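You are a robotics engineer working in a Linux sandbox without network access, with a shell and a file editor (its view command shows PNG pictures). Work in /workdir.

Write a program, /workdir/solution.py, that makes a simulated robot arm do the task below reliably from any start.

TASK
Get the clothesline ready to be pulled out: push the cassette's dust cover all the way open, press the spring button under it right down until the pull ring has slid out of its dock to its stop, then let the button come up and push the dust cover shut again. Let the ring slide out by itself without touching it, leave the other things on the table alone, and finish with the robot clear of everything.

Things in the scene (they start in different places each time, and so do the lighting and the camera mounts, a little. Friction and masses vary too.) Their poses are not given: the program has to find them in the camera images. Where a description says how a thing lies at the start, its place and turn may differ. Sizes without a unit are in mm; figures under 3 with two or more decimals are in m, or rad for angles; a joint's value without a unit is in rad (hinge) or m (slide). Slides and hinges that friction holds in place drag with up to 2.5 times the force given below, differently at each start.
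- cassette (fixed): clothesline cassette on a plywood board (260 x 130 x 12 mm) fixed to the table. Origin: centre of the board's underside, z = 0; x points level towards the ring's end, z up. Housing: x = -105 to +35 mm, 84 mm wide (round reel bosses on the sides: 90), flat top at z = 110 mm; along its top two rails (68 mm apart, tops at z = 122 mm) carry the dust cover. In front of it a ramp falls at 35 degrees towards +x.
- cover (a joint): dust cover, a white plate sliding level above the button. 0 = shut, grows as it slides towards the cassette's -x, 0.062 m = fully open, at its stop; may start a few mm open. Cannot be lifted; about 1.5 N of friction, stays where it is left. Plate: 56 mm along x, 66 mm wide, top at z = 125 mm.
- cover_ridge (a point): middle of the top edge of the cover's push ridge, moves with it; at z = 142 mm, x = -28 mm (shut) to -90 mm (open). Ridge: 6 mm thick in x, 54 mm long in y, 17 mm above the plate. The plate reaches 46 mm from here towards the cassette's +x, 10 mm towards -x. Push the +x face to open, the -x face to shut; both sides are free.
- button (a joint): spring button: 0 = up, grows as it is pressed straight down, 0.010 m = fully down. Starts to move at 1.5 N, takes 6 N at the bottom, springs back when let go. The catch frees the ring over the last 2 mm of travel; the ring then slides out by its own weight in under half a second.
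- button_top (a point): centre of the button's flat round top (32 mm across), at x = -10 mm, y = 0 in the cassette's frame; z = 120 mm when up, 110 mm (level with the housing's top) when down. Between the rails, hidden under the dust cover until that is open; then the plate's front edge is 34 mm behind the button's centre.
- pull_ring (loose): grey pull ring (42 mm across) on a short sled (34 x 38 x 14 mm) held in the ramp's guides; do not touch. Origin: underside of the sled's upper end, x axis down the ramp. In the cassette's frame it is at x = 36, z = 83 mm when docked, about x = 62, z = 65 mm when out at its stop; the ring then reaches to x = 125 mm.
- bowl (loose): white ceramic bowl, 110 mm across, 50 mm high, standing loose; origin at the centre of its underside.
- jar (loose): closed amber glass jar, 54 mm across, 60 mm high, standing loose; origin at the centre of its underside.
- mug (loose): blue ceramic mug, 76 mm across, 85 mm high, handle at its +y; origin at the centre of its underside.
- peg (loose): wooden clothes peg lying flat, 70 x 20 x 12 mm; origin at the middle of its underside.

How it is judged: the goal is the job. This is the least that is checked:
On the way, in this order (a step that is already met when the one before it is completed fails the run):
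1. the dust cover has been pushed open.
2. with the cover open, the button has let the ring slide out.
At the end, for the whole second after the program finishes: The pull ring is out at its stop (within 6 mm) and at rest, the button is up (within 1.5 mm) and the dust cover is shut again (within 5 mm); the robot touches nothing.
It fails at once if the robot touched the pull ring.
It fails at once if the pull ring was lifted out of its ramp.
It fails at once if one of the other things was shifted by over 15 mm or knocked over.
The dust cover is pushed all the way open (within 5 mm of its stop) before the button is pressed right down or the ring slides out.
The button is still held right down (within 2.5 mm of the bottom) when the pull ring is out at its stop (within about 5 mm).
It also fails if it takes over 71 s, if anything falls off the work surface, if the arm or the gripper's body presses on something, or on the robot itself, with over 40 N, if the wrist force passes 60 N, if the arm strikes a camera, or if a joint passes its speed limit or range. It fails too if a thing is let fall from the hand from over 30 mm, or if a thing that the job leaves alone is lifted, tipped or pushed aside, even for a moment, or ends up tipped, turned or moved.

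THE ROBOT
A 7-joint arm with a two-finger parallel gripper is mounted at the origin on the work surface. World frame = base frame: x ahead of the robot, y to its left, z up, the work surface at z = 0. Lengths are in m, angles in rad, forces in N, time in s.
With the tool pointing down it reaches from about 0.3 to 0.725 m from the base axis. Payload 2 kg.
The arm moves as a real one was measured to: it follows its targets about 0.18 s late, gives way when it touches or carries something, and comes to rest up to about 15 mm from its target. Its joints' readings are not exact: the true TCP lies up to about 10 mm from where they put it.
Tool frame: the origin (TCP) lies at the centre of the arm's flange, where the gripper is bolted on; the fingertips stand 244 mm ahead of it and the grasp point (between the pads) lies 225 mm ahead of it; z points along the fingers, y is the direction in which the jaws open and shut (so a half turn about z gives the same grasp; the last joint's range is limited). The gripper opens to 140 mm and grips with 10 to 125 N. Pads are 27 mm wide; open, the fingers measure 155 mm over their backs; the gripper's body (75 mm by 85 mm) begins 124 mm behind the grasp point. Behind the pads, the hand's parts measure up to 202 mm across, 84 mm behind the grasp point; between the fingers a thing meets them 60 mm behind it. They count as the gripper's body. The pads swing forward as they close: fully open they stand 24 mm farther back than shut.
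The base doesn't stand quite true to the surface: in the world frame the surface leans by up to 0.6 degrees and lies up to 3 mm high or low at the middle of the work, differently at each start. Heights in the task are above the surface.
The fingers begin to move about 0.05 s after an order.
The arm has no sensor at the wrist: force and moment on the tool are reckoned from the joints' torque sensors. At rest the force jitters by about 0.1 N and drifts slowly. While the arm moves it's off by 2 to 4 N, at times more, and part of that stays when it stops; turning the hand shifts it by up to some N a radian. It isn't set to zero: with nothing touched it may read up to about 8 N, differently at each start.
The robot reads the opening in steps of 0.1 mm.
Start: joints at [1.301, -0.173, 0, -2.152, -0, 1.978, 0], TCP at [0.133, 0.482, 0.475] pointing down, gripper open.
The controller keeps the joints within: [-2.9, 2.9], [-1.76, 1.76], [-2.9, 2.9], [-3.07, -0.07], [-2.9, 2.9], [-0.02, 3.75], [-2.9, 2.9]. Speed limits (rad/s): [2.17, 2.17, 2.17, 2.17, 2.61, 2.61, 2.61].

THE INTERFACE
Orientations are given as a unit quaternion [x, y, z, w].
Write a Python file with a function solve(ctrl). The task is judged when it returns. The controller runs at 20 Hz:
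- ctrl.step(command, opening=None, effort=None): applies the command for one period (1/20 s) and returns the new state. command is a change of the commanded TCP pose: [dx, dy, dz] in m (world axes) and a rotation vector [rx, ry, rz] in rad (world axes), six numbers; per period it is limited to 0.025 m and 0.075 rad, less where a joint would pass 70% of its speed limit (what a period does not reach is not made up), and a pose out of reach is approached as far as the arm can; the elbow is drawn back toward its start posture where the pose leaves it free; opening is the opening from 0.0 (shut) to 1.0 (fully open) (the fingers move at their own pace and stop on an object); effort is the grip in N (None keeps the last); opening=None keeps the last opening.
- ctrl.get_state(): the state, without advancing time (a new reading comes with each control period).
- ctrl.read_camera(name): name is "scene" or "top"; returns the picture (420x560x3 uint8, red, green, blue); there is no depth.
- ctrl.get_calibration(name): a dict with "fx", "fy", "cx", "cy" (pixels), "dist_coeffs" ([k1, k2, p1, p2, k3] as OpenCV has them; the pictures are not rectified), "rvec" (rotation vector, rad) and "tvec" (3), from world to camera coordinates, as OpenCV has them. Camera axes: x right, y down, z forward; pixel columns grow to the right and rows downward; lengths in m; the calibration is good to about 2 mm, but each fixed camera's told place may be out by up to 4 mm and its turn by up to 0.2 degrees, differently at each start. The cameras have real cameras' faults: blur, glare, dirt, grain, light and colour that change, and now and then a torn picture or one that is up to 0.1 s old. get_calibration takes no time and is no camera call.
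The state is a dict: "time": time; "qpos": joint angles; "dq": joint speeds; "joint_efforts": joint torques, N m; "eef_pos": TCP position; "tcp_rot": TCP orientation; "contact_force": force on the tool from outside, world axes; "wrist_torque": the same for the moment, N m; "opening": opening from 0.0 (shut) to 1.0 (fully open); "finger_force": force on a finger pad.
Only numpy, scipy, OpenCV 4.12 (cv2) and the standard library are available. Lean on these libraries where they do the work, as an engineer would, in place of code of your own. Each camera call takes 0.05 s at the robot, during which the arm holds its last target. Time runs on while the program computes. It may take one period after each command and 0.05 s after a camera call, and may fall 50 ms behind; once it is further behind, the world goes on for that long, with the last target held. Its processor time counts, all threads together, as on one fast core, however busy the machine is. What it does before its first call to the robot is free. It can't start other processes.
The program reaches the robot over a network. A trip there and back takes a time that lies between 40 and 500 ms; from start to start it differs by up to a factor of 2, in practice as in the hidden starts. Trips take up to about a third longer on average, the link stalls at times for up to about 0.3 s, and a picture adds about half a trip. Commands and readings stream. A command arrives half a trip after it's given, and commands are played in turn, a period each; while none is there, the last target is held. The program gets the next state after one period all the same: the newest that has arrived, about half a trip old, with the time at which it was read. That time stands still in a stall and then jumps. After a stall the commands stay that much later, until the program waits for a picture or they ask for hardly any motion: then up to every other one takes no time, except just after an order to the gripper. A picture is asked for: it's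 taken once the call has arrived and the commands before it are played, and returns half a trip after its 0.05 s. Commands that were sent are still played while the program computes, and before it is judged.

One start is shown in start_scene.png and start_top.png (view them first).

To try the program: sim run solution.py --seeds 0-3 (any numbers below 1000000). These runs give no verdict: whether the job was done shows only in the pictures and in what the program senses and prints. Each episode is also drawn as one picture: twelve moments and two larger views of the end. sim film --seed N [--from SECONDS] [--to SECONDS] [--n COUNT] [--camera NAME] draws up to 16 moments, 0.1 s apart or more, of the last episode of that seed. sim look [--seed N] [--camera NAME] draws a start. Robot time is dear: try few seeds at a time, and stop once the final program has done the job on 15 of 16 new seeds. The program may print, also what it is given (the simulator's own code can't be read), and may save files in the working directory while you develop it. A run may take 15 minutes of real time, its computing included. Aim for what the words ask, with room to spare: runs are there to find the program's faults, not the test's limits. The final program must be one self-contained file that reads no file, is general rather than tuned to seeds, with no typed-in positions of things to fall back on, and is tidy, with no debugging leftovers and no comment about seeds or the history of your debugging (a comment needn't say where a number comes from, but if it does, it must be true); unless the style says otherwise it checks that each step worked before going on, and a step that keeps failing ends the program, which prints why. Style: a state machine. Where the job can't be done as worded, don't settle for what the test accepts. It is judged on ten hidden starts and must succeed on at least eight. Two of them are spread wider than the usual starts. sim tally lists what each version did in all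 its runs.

View /workdir/start_scene.png

View /workdir/start_top.png

```bash
cd /workdir; ls -la; sim --help; sim run --help; sim look --help; sim film --help; nproc; python -V
```

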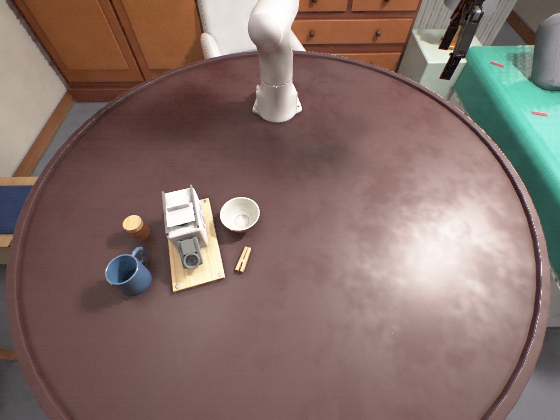

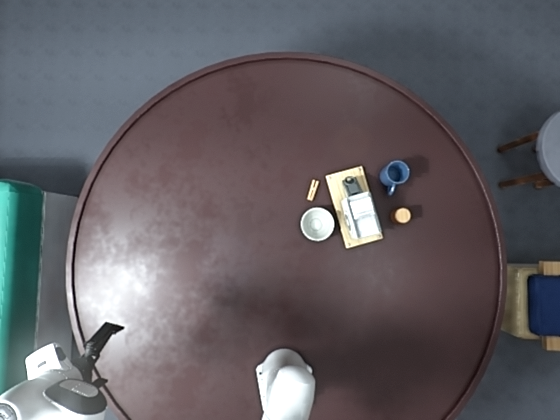

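```text
total 612
drwxr-xr-x  3 agent agent   4096 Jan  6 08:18 .
drwxr-xr-x 23 root  root    4096 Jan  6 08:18 ..
drwxr-xr-x  2 agent agent   4096 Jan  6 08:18 pics
-rw-r--r--  1 agent agent 334356 Jan  1  1970 start_scene.png
-rw-r--r--  1 agent agent 274948 Jan  1  1970 start_top.png
usage: sim [-h] {run,look,film,tally} ...

positional arguments:
  {run,look,film,tally}

options:
  -h, --help            show this help message and exit
usage: sim run [-h] [--seeds SEEDS] [--film] program

positional arguments:
  program

options:
  -h, --help     show this help message and exit
  --seeds SEEDS
  --film
usage: sim look [-h] [--seed SEED] [--camera CAMERA]

options:
  -h, --help       show this help message and exit
  --seed SEED
  --camera CAMERA
usage: sim film [-h] [--seed SEED] [--from START] [--to STOP] [--n N]
                [--camera CAMERA]

options:
  -h, --help       show this help message and exit
  --seed SEED
  --from START
  --to STOP
  --n N
  --camera CAMERA
4
Python 3.13.15
```

```bash
cd /workdir; python -c "
import cv2,numpy as np
a=cv2.imread('start_scene.png')[170:310,130:270];b=cv2.imread('start_top.png')[140:280,290:430]
cv2.imwrite('z.png',cv2.resize(np.hstack([a,b]),None,fx=6,fy=6,interpolation=cv2.INTER_CUBIC))"; time sim look --seed 1; sim look --seed 2 --camera top; ls pics; sim tally
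```

View /workdir/z.png

```text
picture: /workdir/pics/look_1.png
picture: /workdir/pics/look_2.png
look_1.png
look_2.png
no runs yet

real	0m3.150s
user	0m0.031s
sys	0m0.004s
```

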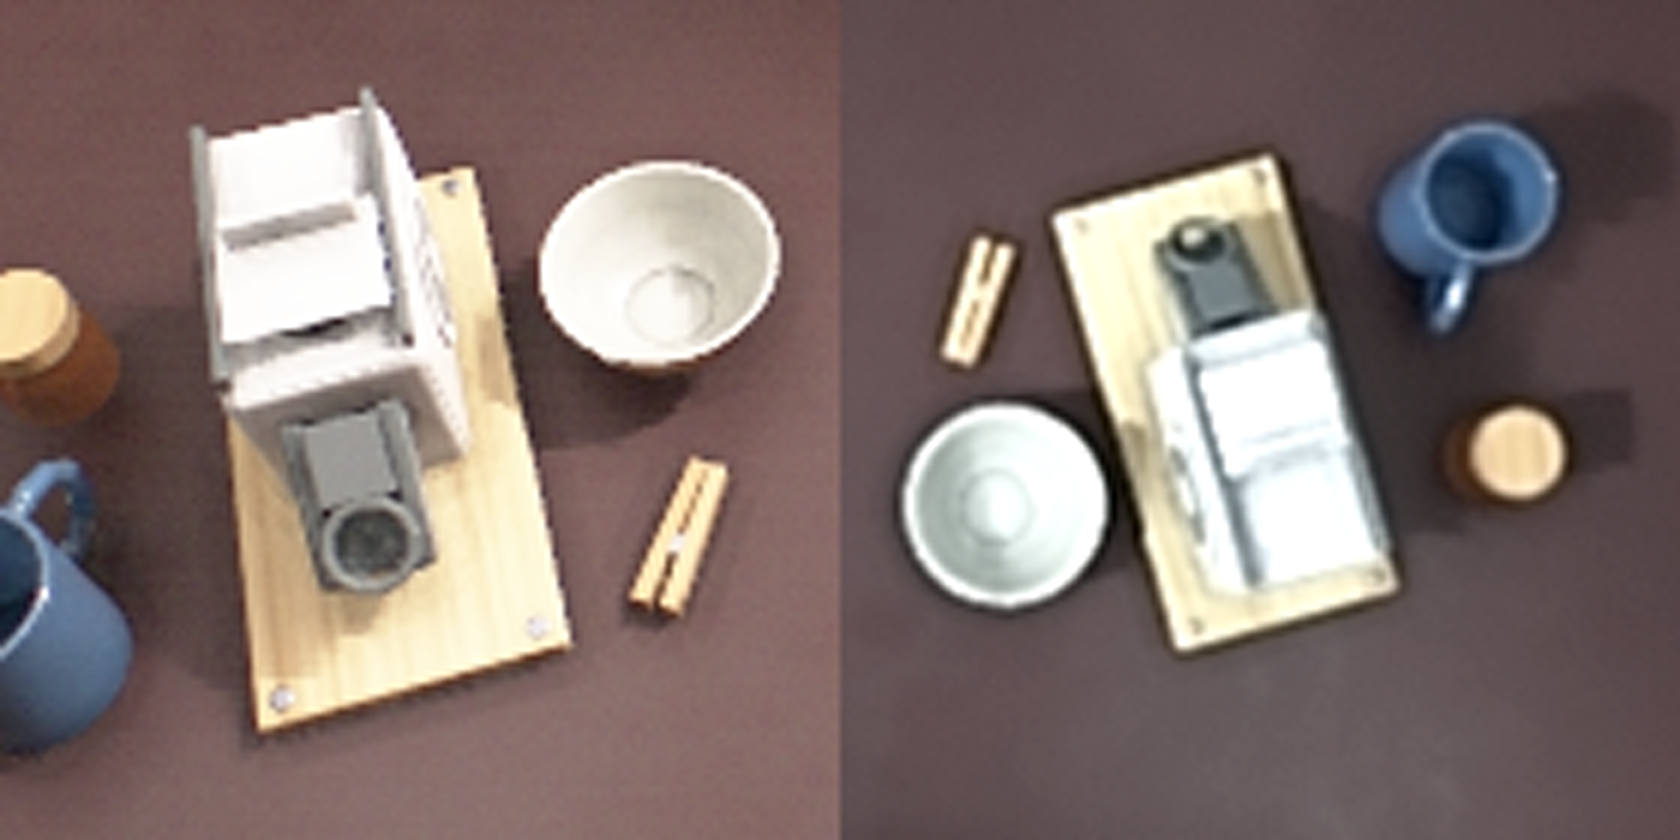

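```bash
cd /workdir; for s in 2 3 4 5 6 7 8; do sim look --seed $s >/dev/null; done; python -c "
import cv2,numpy as np
ims=[cv2.imread(f'pics/look_{s}.png') for s in range(1,9)]
print([i.shape for i in ims])
cv2.imwrite('z.png',np.vstack([np.hstack(ims[i:i+2]) for i in range(0,8,2)]))"
```

View /workdir/z.png

```text
[(420, 560, 3), (420, 560, 3), (420, 560, 3), (420, 560, 3), (420, 560, 3), (420, 560, 3), (420, 560, 3), (420, 560, 3)]
```

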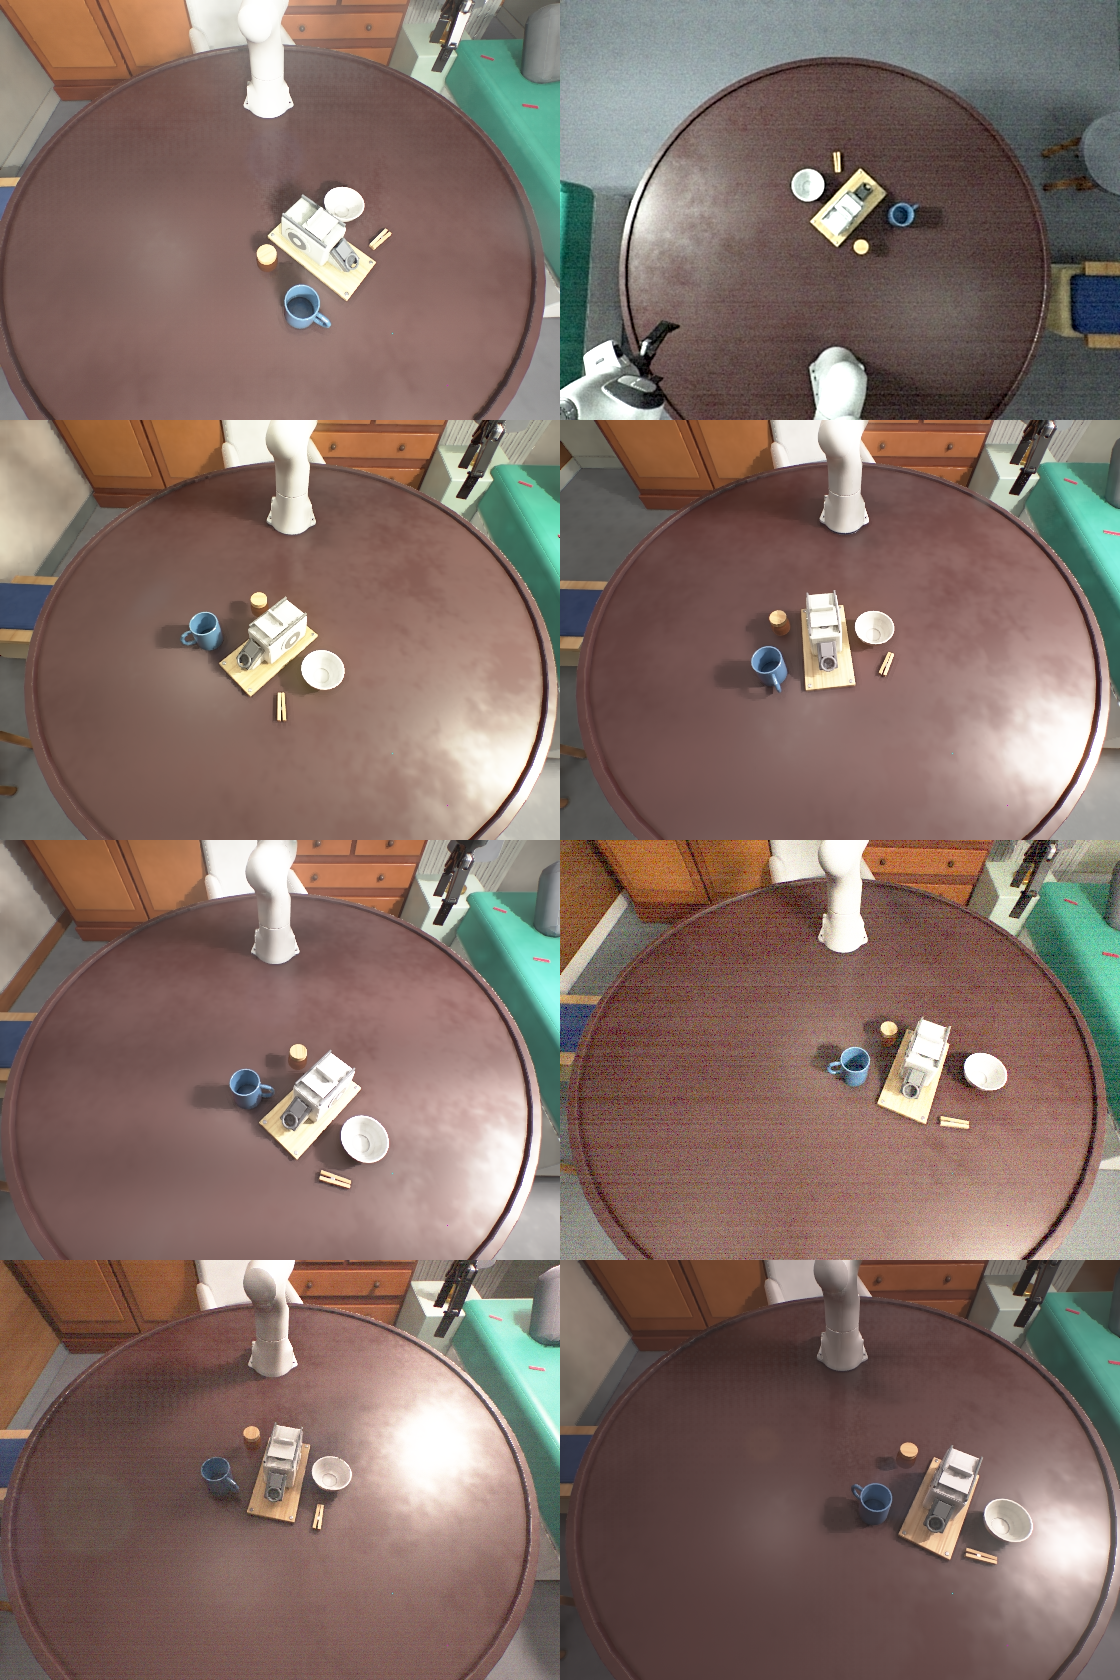

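```bash
cd /workdir; mkdir -p data; cat > grab.py <<'E'
import numpy as np, pickle, time
def solve(ctrl):
    d={'cal':{n:ctrl.get_calibration(n) for n in('scene','top')},'img':{'scene':[],'top':[]}}
    s=ctrl.get_state(); t0=s['time']
    for i in range(3):
        for n in('scene','top'): d['img'][n].append(ctrl.read_camera(n))
    s=ctrl.get_state()
    key='%.4f'%abs(d['cal']['scene']['tvec'][0])
    print(key,t0,s['time'])
    print(s, d['cal'])
    pickle.dump(d,open(f'data/g_{key}.pkl','wb'))
E
time sim run grab.py --seeds 0-9 | cut -c1-1800 | head -40; ls data pics
```

```text
seed 0: ran (2.95 s)
  peaks (forces smoothed over 0.04 s; joint_speed as a share of its limit): {'wrist_N': 0.07, 'joint_speed': 0.0}
  printed:
    0.0099 0.0 1.575
    {'time': 1.575, 'qpos': array([ 1.30099437e+00, -1.74107828e-01,  1.15101369e-05, -2.15066180e+00,
           -1.20335043e-05,  1.97809845e+00,  1.72478513e-05]), 'dq': array([-6.59171372e-04,  2.55848864e-05, -5.46428728e-04, -3.46272934e-04,
            9.58285808e-04, -7.52956783e-04,  1.64626052e-04]), 'joint_efforts': array([ 9.03337040e-01, -2.73660345e+01,  6.78980487e-01,  2.46975151e+01,
            1.14793820e+00,  2.23905640e+00, -1.20870301e-02]), 'eef_pos': array([0.13328177, 0.48197286, 0.47591476]), 'tcp_rot': array([ 7.95782921e-01,  6.05581495e-01,  6.18479058e-04, -4.62472391e-04]), 'contact_force': array([ 2.30213003,  1.84825688, -3.77665477]), 'wrist_torque': array([ 0.20793053, -0.55066805, -0.13352423]), 'finger_force': 0.0, 'opening': 1.0} {'scene': {'fx': 290.6166666666667, 'fy': 290.6166666666667, 'cx': 279.5, 'cy': 209.5, 'dist_coeffs': array([0.0016, 0.    , 0.    , 0.    , 0.    ]), 'rvec': array([ 1.86952579,  1.95912431, -0.53668539]), 'tvec': array([ 0.00992364, -0.40457164,  1.11488376])}, 'top': {'fx': 372.50500000000005, 'fy': 372.50500000000005, 'cx': 279.5, 'cy': 209.5, 'dist_coeffs': array([-0.05,  0.06,  0.  ,  0.  ,  0.  ]), 'rvec': array([ 2.17736051, -2.19058165,  0.07347718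]), 'tvec': array([0.00191148, 0.55215272, 1.26640069])}}
seed 1: ran (2.89 s)
  peaks (forces smoothed over 0.04 s; joint_speed as a share of its limit): {'wrist_N': 0.04, 'joint_speed': 0.0}
  printed:
    0.0437 0.0 1.525
    {'time': 1.525, 'qpos': array([ 1.30099580e+00, -1.74126693e-01, -8.66408503e-06, -2.15064852e+00,
           -9.04082892e-06,  1.97810631e+00, -1.59115184e-05]), 'dq': array([ 5.68473777e-04,  4.25741822e-04, -7.67363671e-04, -6.73489517e-05,
            1.27419332e-03, -1.56417010e-03, -1.96567431e-03]), 'joint_efforts': array([ 1.78936978e-01, -2.53068034e+01, -1.99940337e-02,  2.47852389e+01,
            6.28804435e-01,  3.05606227e+00,  2.17432905e-02]), 'eef_pos': array([0.13329111, 0.48197087, 0.47593118]), 'tcp_rot': array([ 7.95778813e-01,  6.05586867e-01,  6.32517428e-04, -4.77053074e-04]), 'contact_force': array([-0.21481992, -3.19659414, -0.82038018]), 'wrist_torque': array([-0.14030189,  0.03621841, -0.1142777 ]), 'finger_force': 0.0, 'opening': 1.0} {'scene': {'fx': 290.6166666666667, 'fy': 290.6166666666667, 'cx': 279.5, 'cy': 209.5, 'dist_coeffs': array([0.0016, 0.    , 0.    , 0.    , 0.    ]), 'rvec': array([ 1.91998965,  1.85269502, -0.54758072]), 'tvec': array([-0.04372524, -0.393835  ,  1.09630607])}, 'top': {'fx': 372.50500000000005, 'fy': 372.50500000000005, 'cx': 279.5, 'cy': 209.5, 'dist_coeffs': array([-0.05,  0.06,  0.  ,  0.  ,  0.  ]), 'rvec': array([ 2.16283977, -2.20705909,  0.07852605]), 'tvec': array([0.02238011, 0.55040251, 1.28666108])}}
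seed 2: ran (2.51 s)
  peaks (forces smoothed over 0.04 s; joint_speed as a share of its limit): {'wrist_N': 0.05, 'joint_speed': 0.0}
  printed:
    0.0393 0.0 1.1583
    {'time': 1.1583, 'qpos': array([ 1.30099673e+00, -1.74100767e-01, -7.50402475e-06, -2.15064979e+00,
            4.77485690e-06,  1.97810550e+00,  1.37374567e-05]), 'dq': array([ 0.00054654,  0.00069272, -0.00072787,  0.00023629,  0.00091812,
            0.00170257, -0.00038095]), 'joint_efforts': array([  0.17576521, -27.17393781,   0.05279237,  25.37630559,
             0.38520343,   2.82844044,   0.08549148]), 'eef_pos': array([0.13329014, 0.48197465, 0.47591754]), 'tcp_rot': array([ 7.95788823e-01,  6.05573730e-01,  6.17586292e-04, -4.73553072e-04]), 'contact_force': array([ 0.11340097, -0.68162505, -3.50798132]), 'wrist_torque': array([ 0.11694548,  0.26568583, -0.04731675]), 'finger_force': 0.0, 'opening': 1.0} {'scene': {'fx': 290.6166666666667, 'fy': 290.6166666666667, 'cx': 279.5, 'cy': 209.5, 'dist_coeffs': array([0.0016, 0.    , 0.    , 0.    , 0.    ]), 'rvec': array([ 1.85212348,  1.97673332, -0.5690753 ]), 'tvec': array([ 0.03934281, -0.41487309,  1.11631632])}, 'top': {'fx': 372.50500000000005, 'fy': 372.50500000000005, 'cx': 279.5, 'cy': 209.5, 'dist_coeffs': array([-0.05,  0.06,  0.  ,  0.  ,  0.  ]), 'rvec': array([ 2.20776076, -2.17361126,  0.10330735]), 'tvec': array([-0.01041521,  0.55381505,  1.28606602])}}
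seed 3: ran (3.05 s)
  peaks (forces smoothed over 0.04 s; joint_speed as a share of its limit): {'wrist_N': 0.05, 'joint_speed': 0.0}
  printed:
    0.0165 0.0 1.675
    {'time': 1.675, 'qpos': array([ 1.30098722e+00, -1.74128001e-01, -6.08754782e-05, -2.15066314e+00,
           -8.69871246e-06,  1.97810485e+00, -5.81874882e-06]), 'dq': array([-8.27067147e-04,  2.29070542e-03,  9.85635227e-05, -1.04241324e-03,
            5.23326137e-04, -2.03413298e-03, -1.52922516e-04]), 'joint_efforts': array([  0.75949604, -24.65160364,   0.63909124,  22.59483525,
             0.79169468,   2.13040333,   0.1013223 ]), 'eef_pos': array([0.13332045, 0.48195963, 0.47592478]), 'tcp_rot': array([ 7.95800083e-01,  6.05558925e-01,  6.23815166e-04, -4.76287156e-04]), 'contact_force': array([1.14248078, 0.51411662, 1.36922067]), 'wrist_torque': array([ 0.10060771, -0.09933293, -0.03550066]), 'finger_force': 0.0, 'opening': 1.0} {'scene': {'fx': 290.6166666666667, 'fy': 290.6166666666667, 'cx': 279.5, 'cy': 209.5, 'dist_coeffs': array([0.0016, 0.    , 0.    , 0.    , 0.    ]), 'rvec': array([ 1.88710066,  1.94607071, -0.54661121]), 'tvec': array([ 0.01650639, -0.41854978,  1.11068995])}, 'top': {'fx': 372.50500000000005, 'fy': 372.50500000000005, 'cx': 279.5, 'cy': 209.5, 'dist_coeffs': array([-0.05,  0.06,  0.  ,  0.  ,  0.  ]), 'rvec': array([ 2.21146956, -2.16095994,  0.04814756]), 'tvec': array([0.01431743, 0.53083312, 1.29524602])}}
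seed 4: ran (3.13 s)
  peaks (forces smoothed over 0.04 s; joint_speed as a share of its limit): {'wrist_N': 0.04, 'joint_speed': 0.0}
  printed:
    0.0185 0.0 1.7417
    {'time': 1.7417, 'qpos': array([ 1.30099576e+00, -1.74107138e-01,  2.72542364e-05, -2.15067590e+00,
           -3.50724551e-06,  1.97810707e+00, -1.21680768e-05]), 'dq': array([ 0.00111596,  0.00157547,  0.00117368,  0.00084398, -0.00089953,
            0.00025667, -0.00033913]), 'joint_efforts': array([ -1.80140476, -25.71083362,  -1.95548802,  24.85644504,
            -0.2426618 ,   3.09764909,  -0.11844172]), 'eef_pos': array([0.13327231, 0.48197386, 0.4759085 ]), 'tcp_rot': array([ 7.95769921e-01,  6.05598581e-01,  6.14478006e-04, -4.62628462e-04]), 'contact_force': array([-4.27323315, -0.99069044, -1.18978327]), 'wrist_torque': array([-0.10064054,  0.66769702, -0.2521781 ]), 'finger_force': 0.0, 'opening': 1.0} {'scene': {'fx': 290.6166666666667, 'fy': 290.6166666666667, 'cx': 279.5, 'cy': 209.5, 'dist_coeffs': array([0.0016, 0.    , 0.    , 0.    , 0.    ]), 'rvec': array([ 1.86857703,  1.90459016, -0.5908858 ]), 'tvec': array([-0.01846652, -0.37318756,  1.13317235])}, 'top': {'fx': 372.50500000000005, 'fy': 372.50500000000005, 'cx': 279.5, 'cy': 209.5, 'dist_coeffs': array([-0.05,  0.06,  0.  ,  0.  ,  0.  ]), 'rvec': array([ 2.18955845, -2.16167386,  0.07057202]), 'tvec': array([0.01159577, 0.55664695, 1.29058139])}}
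data:
g_0.0014.pkl
g_0.0066.pkl
g_0.0099.pkl
g_0.0122.pkl
g_0.0165.pkl
g_0.0185.pkl
g_0.0259.pkl
g_0.0270.pkl
g_0.0393.pkl
g_0.0437.pkl

pics:
look_1.png
look_2.png
look_3.png
look_4.png
look_5.png
look_6.png
look_7.png
look_8.png
look_9.png

real	0m17.054s
user	0m0.020s
sys	0m0.016s
```

```bash
cd /workdir; cat > v0.py <<'E'
import pickle,glob,cv2,numpy as np
def proj(c,P):
    K=np.array([[c['fx'],0,c['cx']],[0,c['fy'],c['cy']],[0,0,1]])
    return cv2.projectPoints(P.reshape(-1,3),c['rvec'],c['tvec'],K,c['dist_coeffs'])[0].reshape(P.shape[:-1]+(2,)).astype(np.float32)
rows=[]
X,Y=np.meshgrid(np.arange(.25,.85,.003),np.arange(-.5,.5,.003),indexing='ij')
for f in sorted(glob.glob('data/g_*'))[:10]:
    d=pickle.load(open(f,'rb'));r=[]
    for n in('scene','top'):
        c=d['cal'][n]
        im=np.median(d['img'][n],0).astype(np.float32)
        w=cv2.remap(im,proj(c,np.stack([X,Y,X*0+.012],-1)),None,cv2.INTER_LINEAR)
        y=np.clip((w[...,1]-w[...,2])*3+60,0,255)
        r+=[w[...,::-1],np.dstack([y]*3)]
        print(n,(-cv2.Rodrigues(c['rvec'])[0].T@c['tvec']).round(3),end=' ')
    print()
    rows.append(np.hstack(r))
cv2.imwrite('z.png',np.vstack(rows))
E
python v0.py
```

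View /workdir/z.png

```text
scene [0.937 0.036 0.712] top [0.463 0.015 1.326] 
scene [0.915 0.003 0.707] top [ 0.438 -0.007  1.307] 
scene [0.923 0.023 0.744] top [ 0.462 -0.005  1.302] 
scene [0.929 0.008 0.727] top [0.455 0.013 1.313] 
scene [0.934 0.014 0.732] top [0.456 0.009 1.323] 
scene [0.944 0.043 0.729] top [4.55e-01 1.00e-03 1.33e+00] 
scene [0.958 0.026 0.702] top [0.482 0.023 1.316] 
scene [0.93  0.019 0.734] top [ 0.493 -0.005  1.317] 
scene [0.942 0.027 0.729] top [0.454 0.02  1.325] 
scene [0.931 0.006 0.702] top [0.457 0.013 1.323] 
[ WARN:0@0.869] global loadsave.cpp:1063 imwrite_ Unsupported depth image for selected encoder is fallbacked to CV_8U.
```

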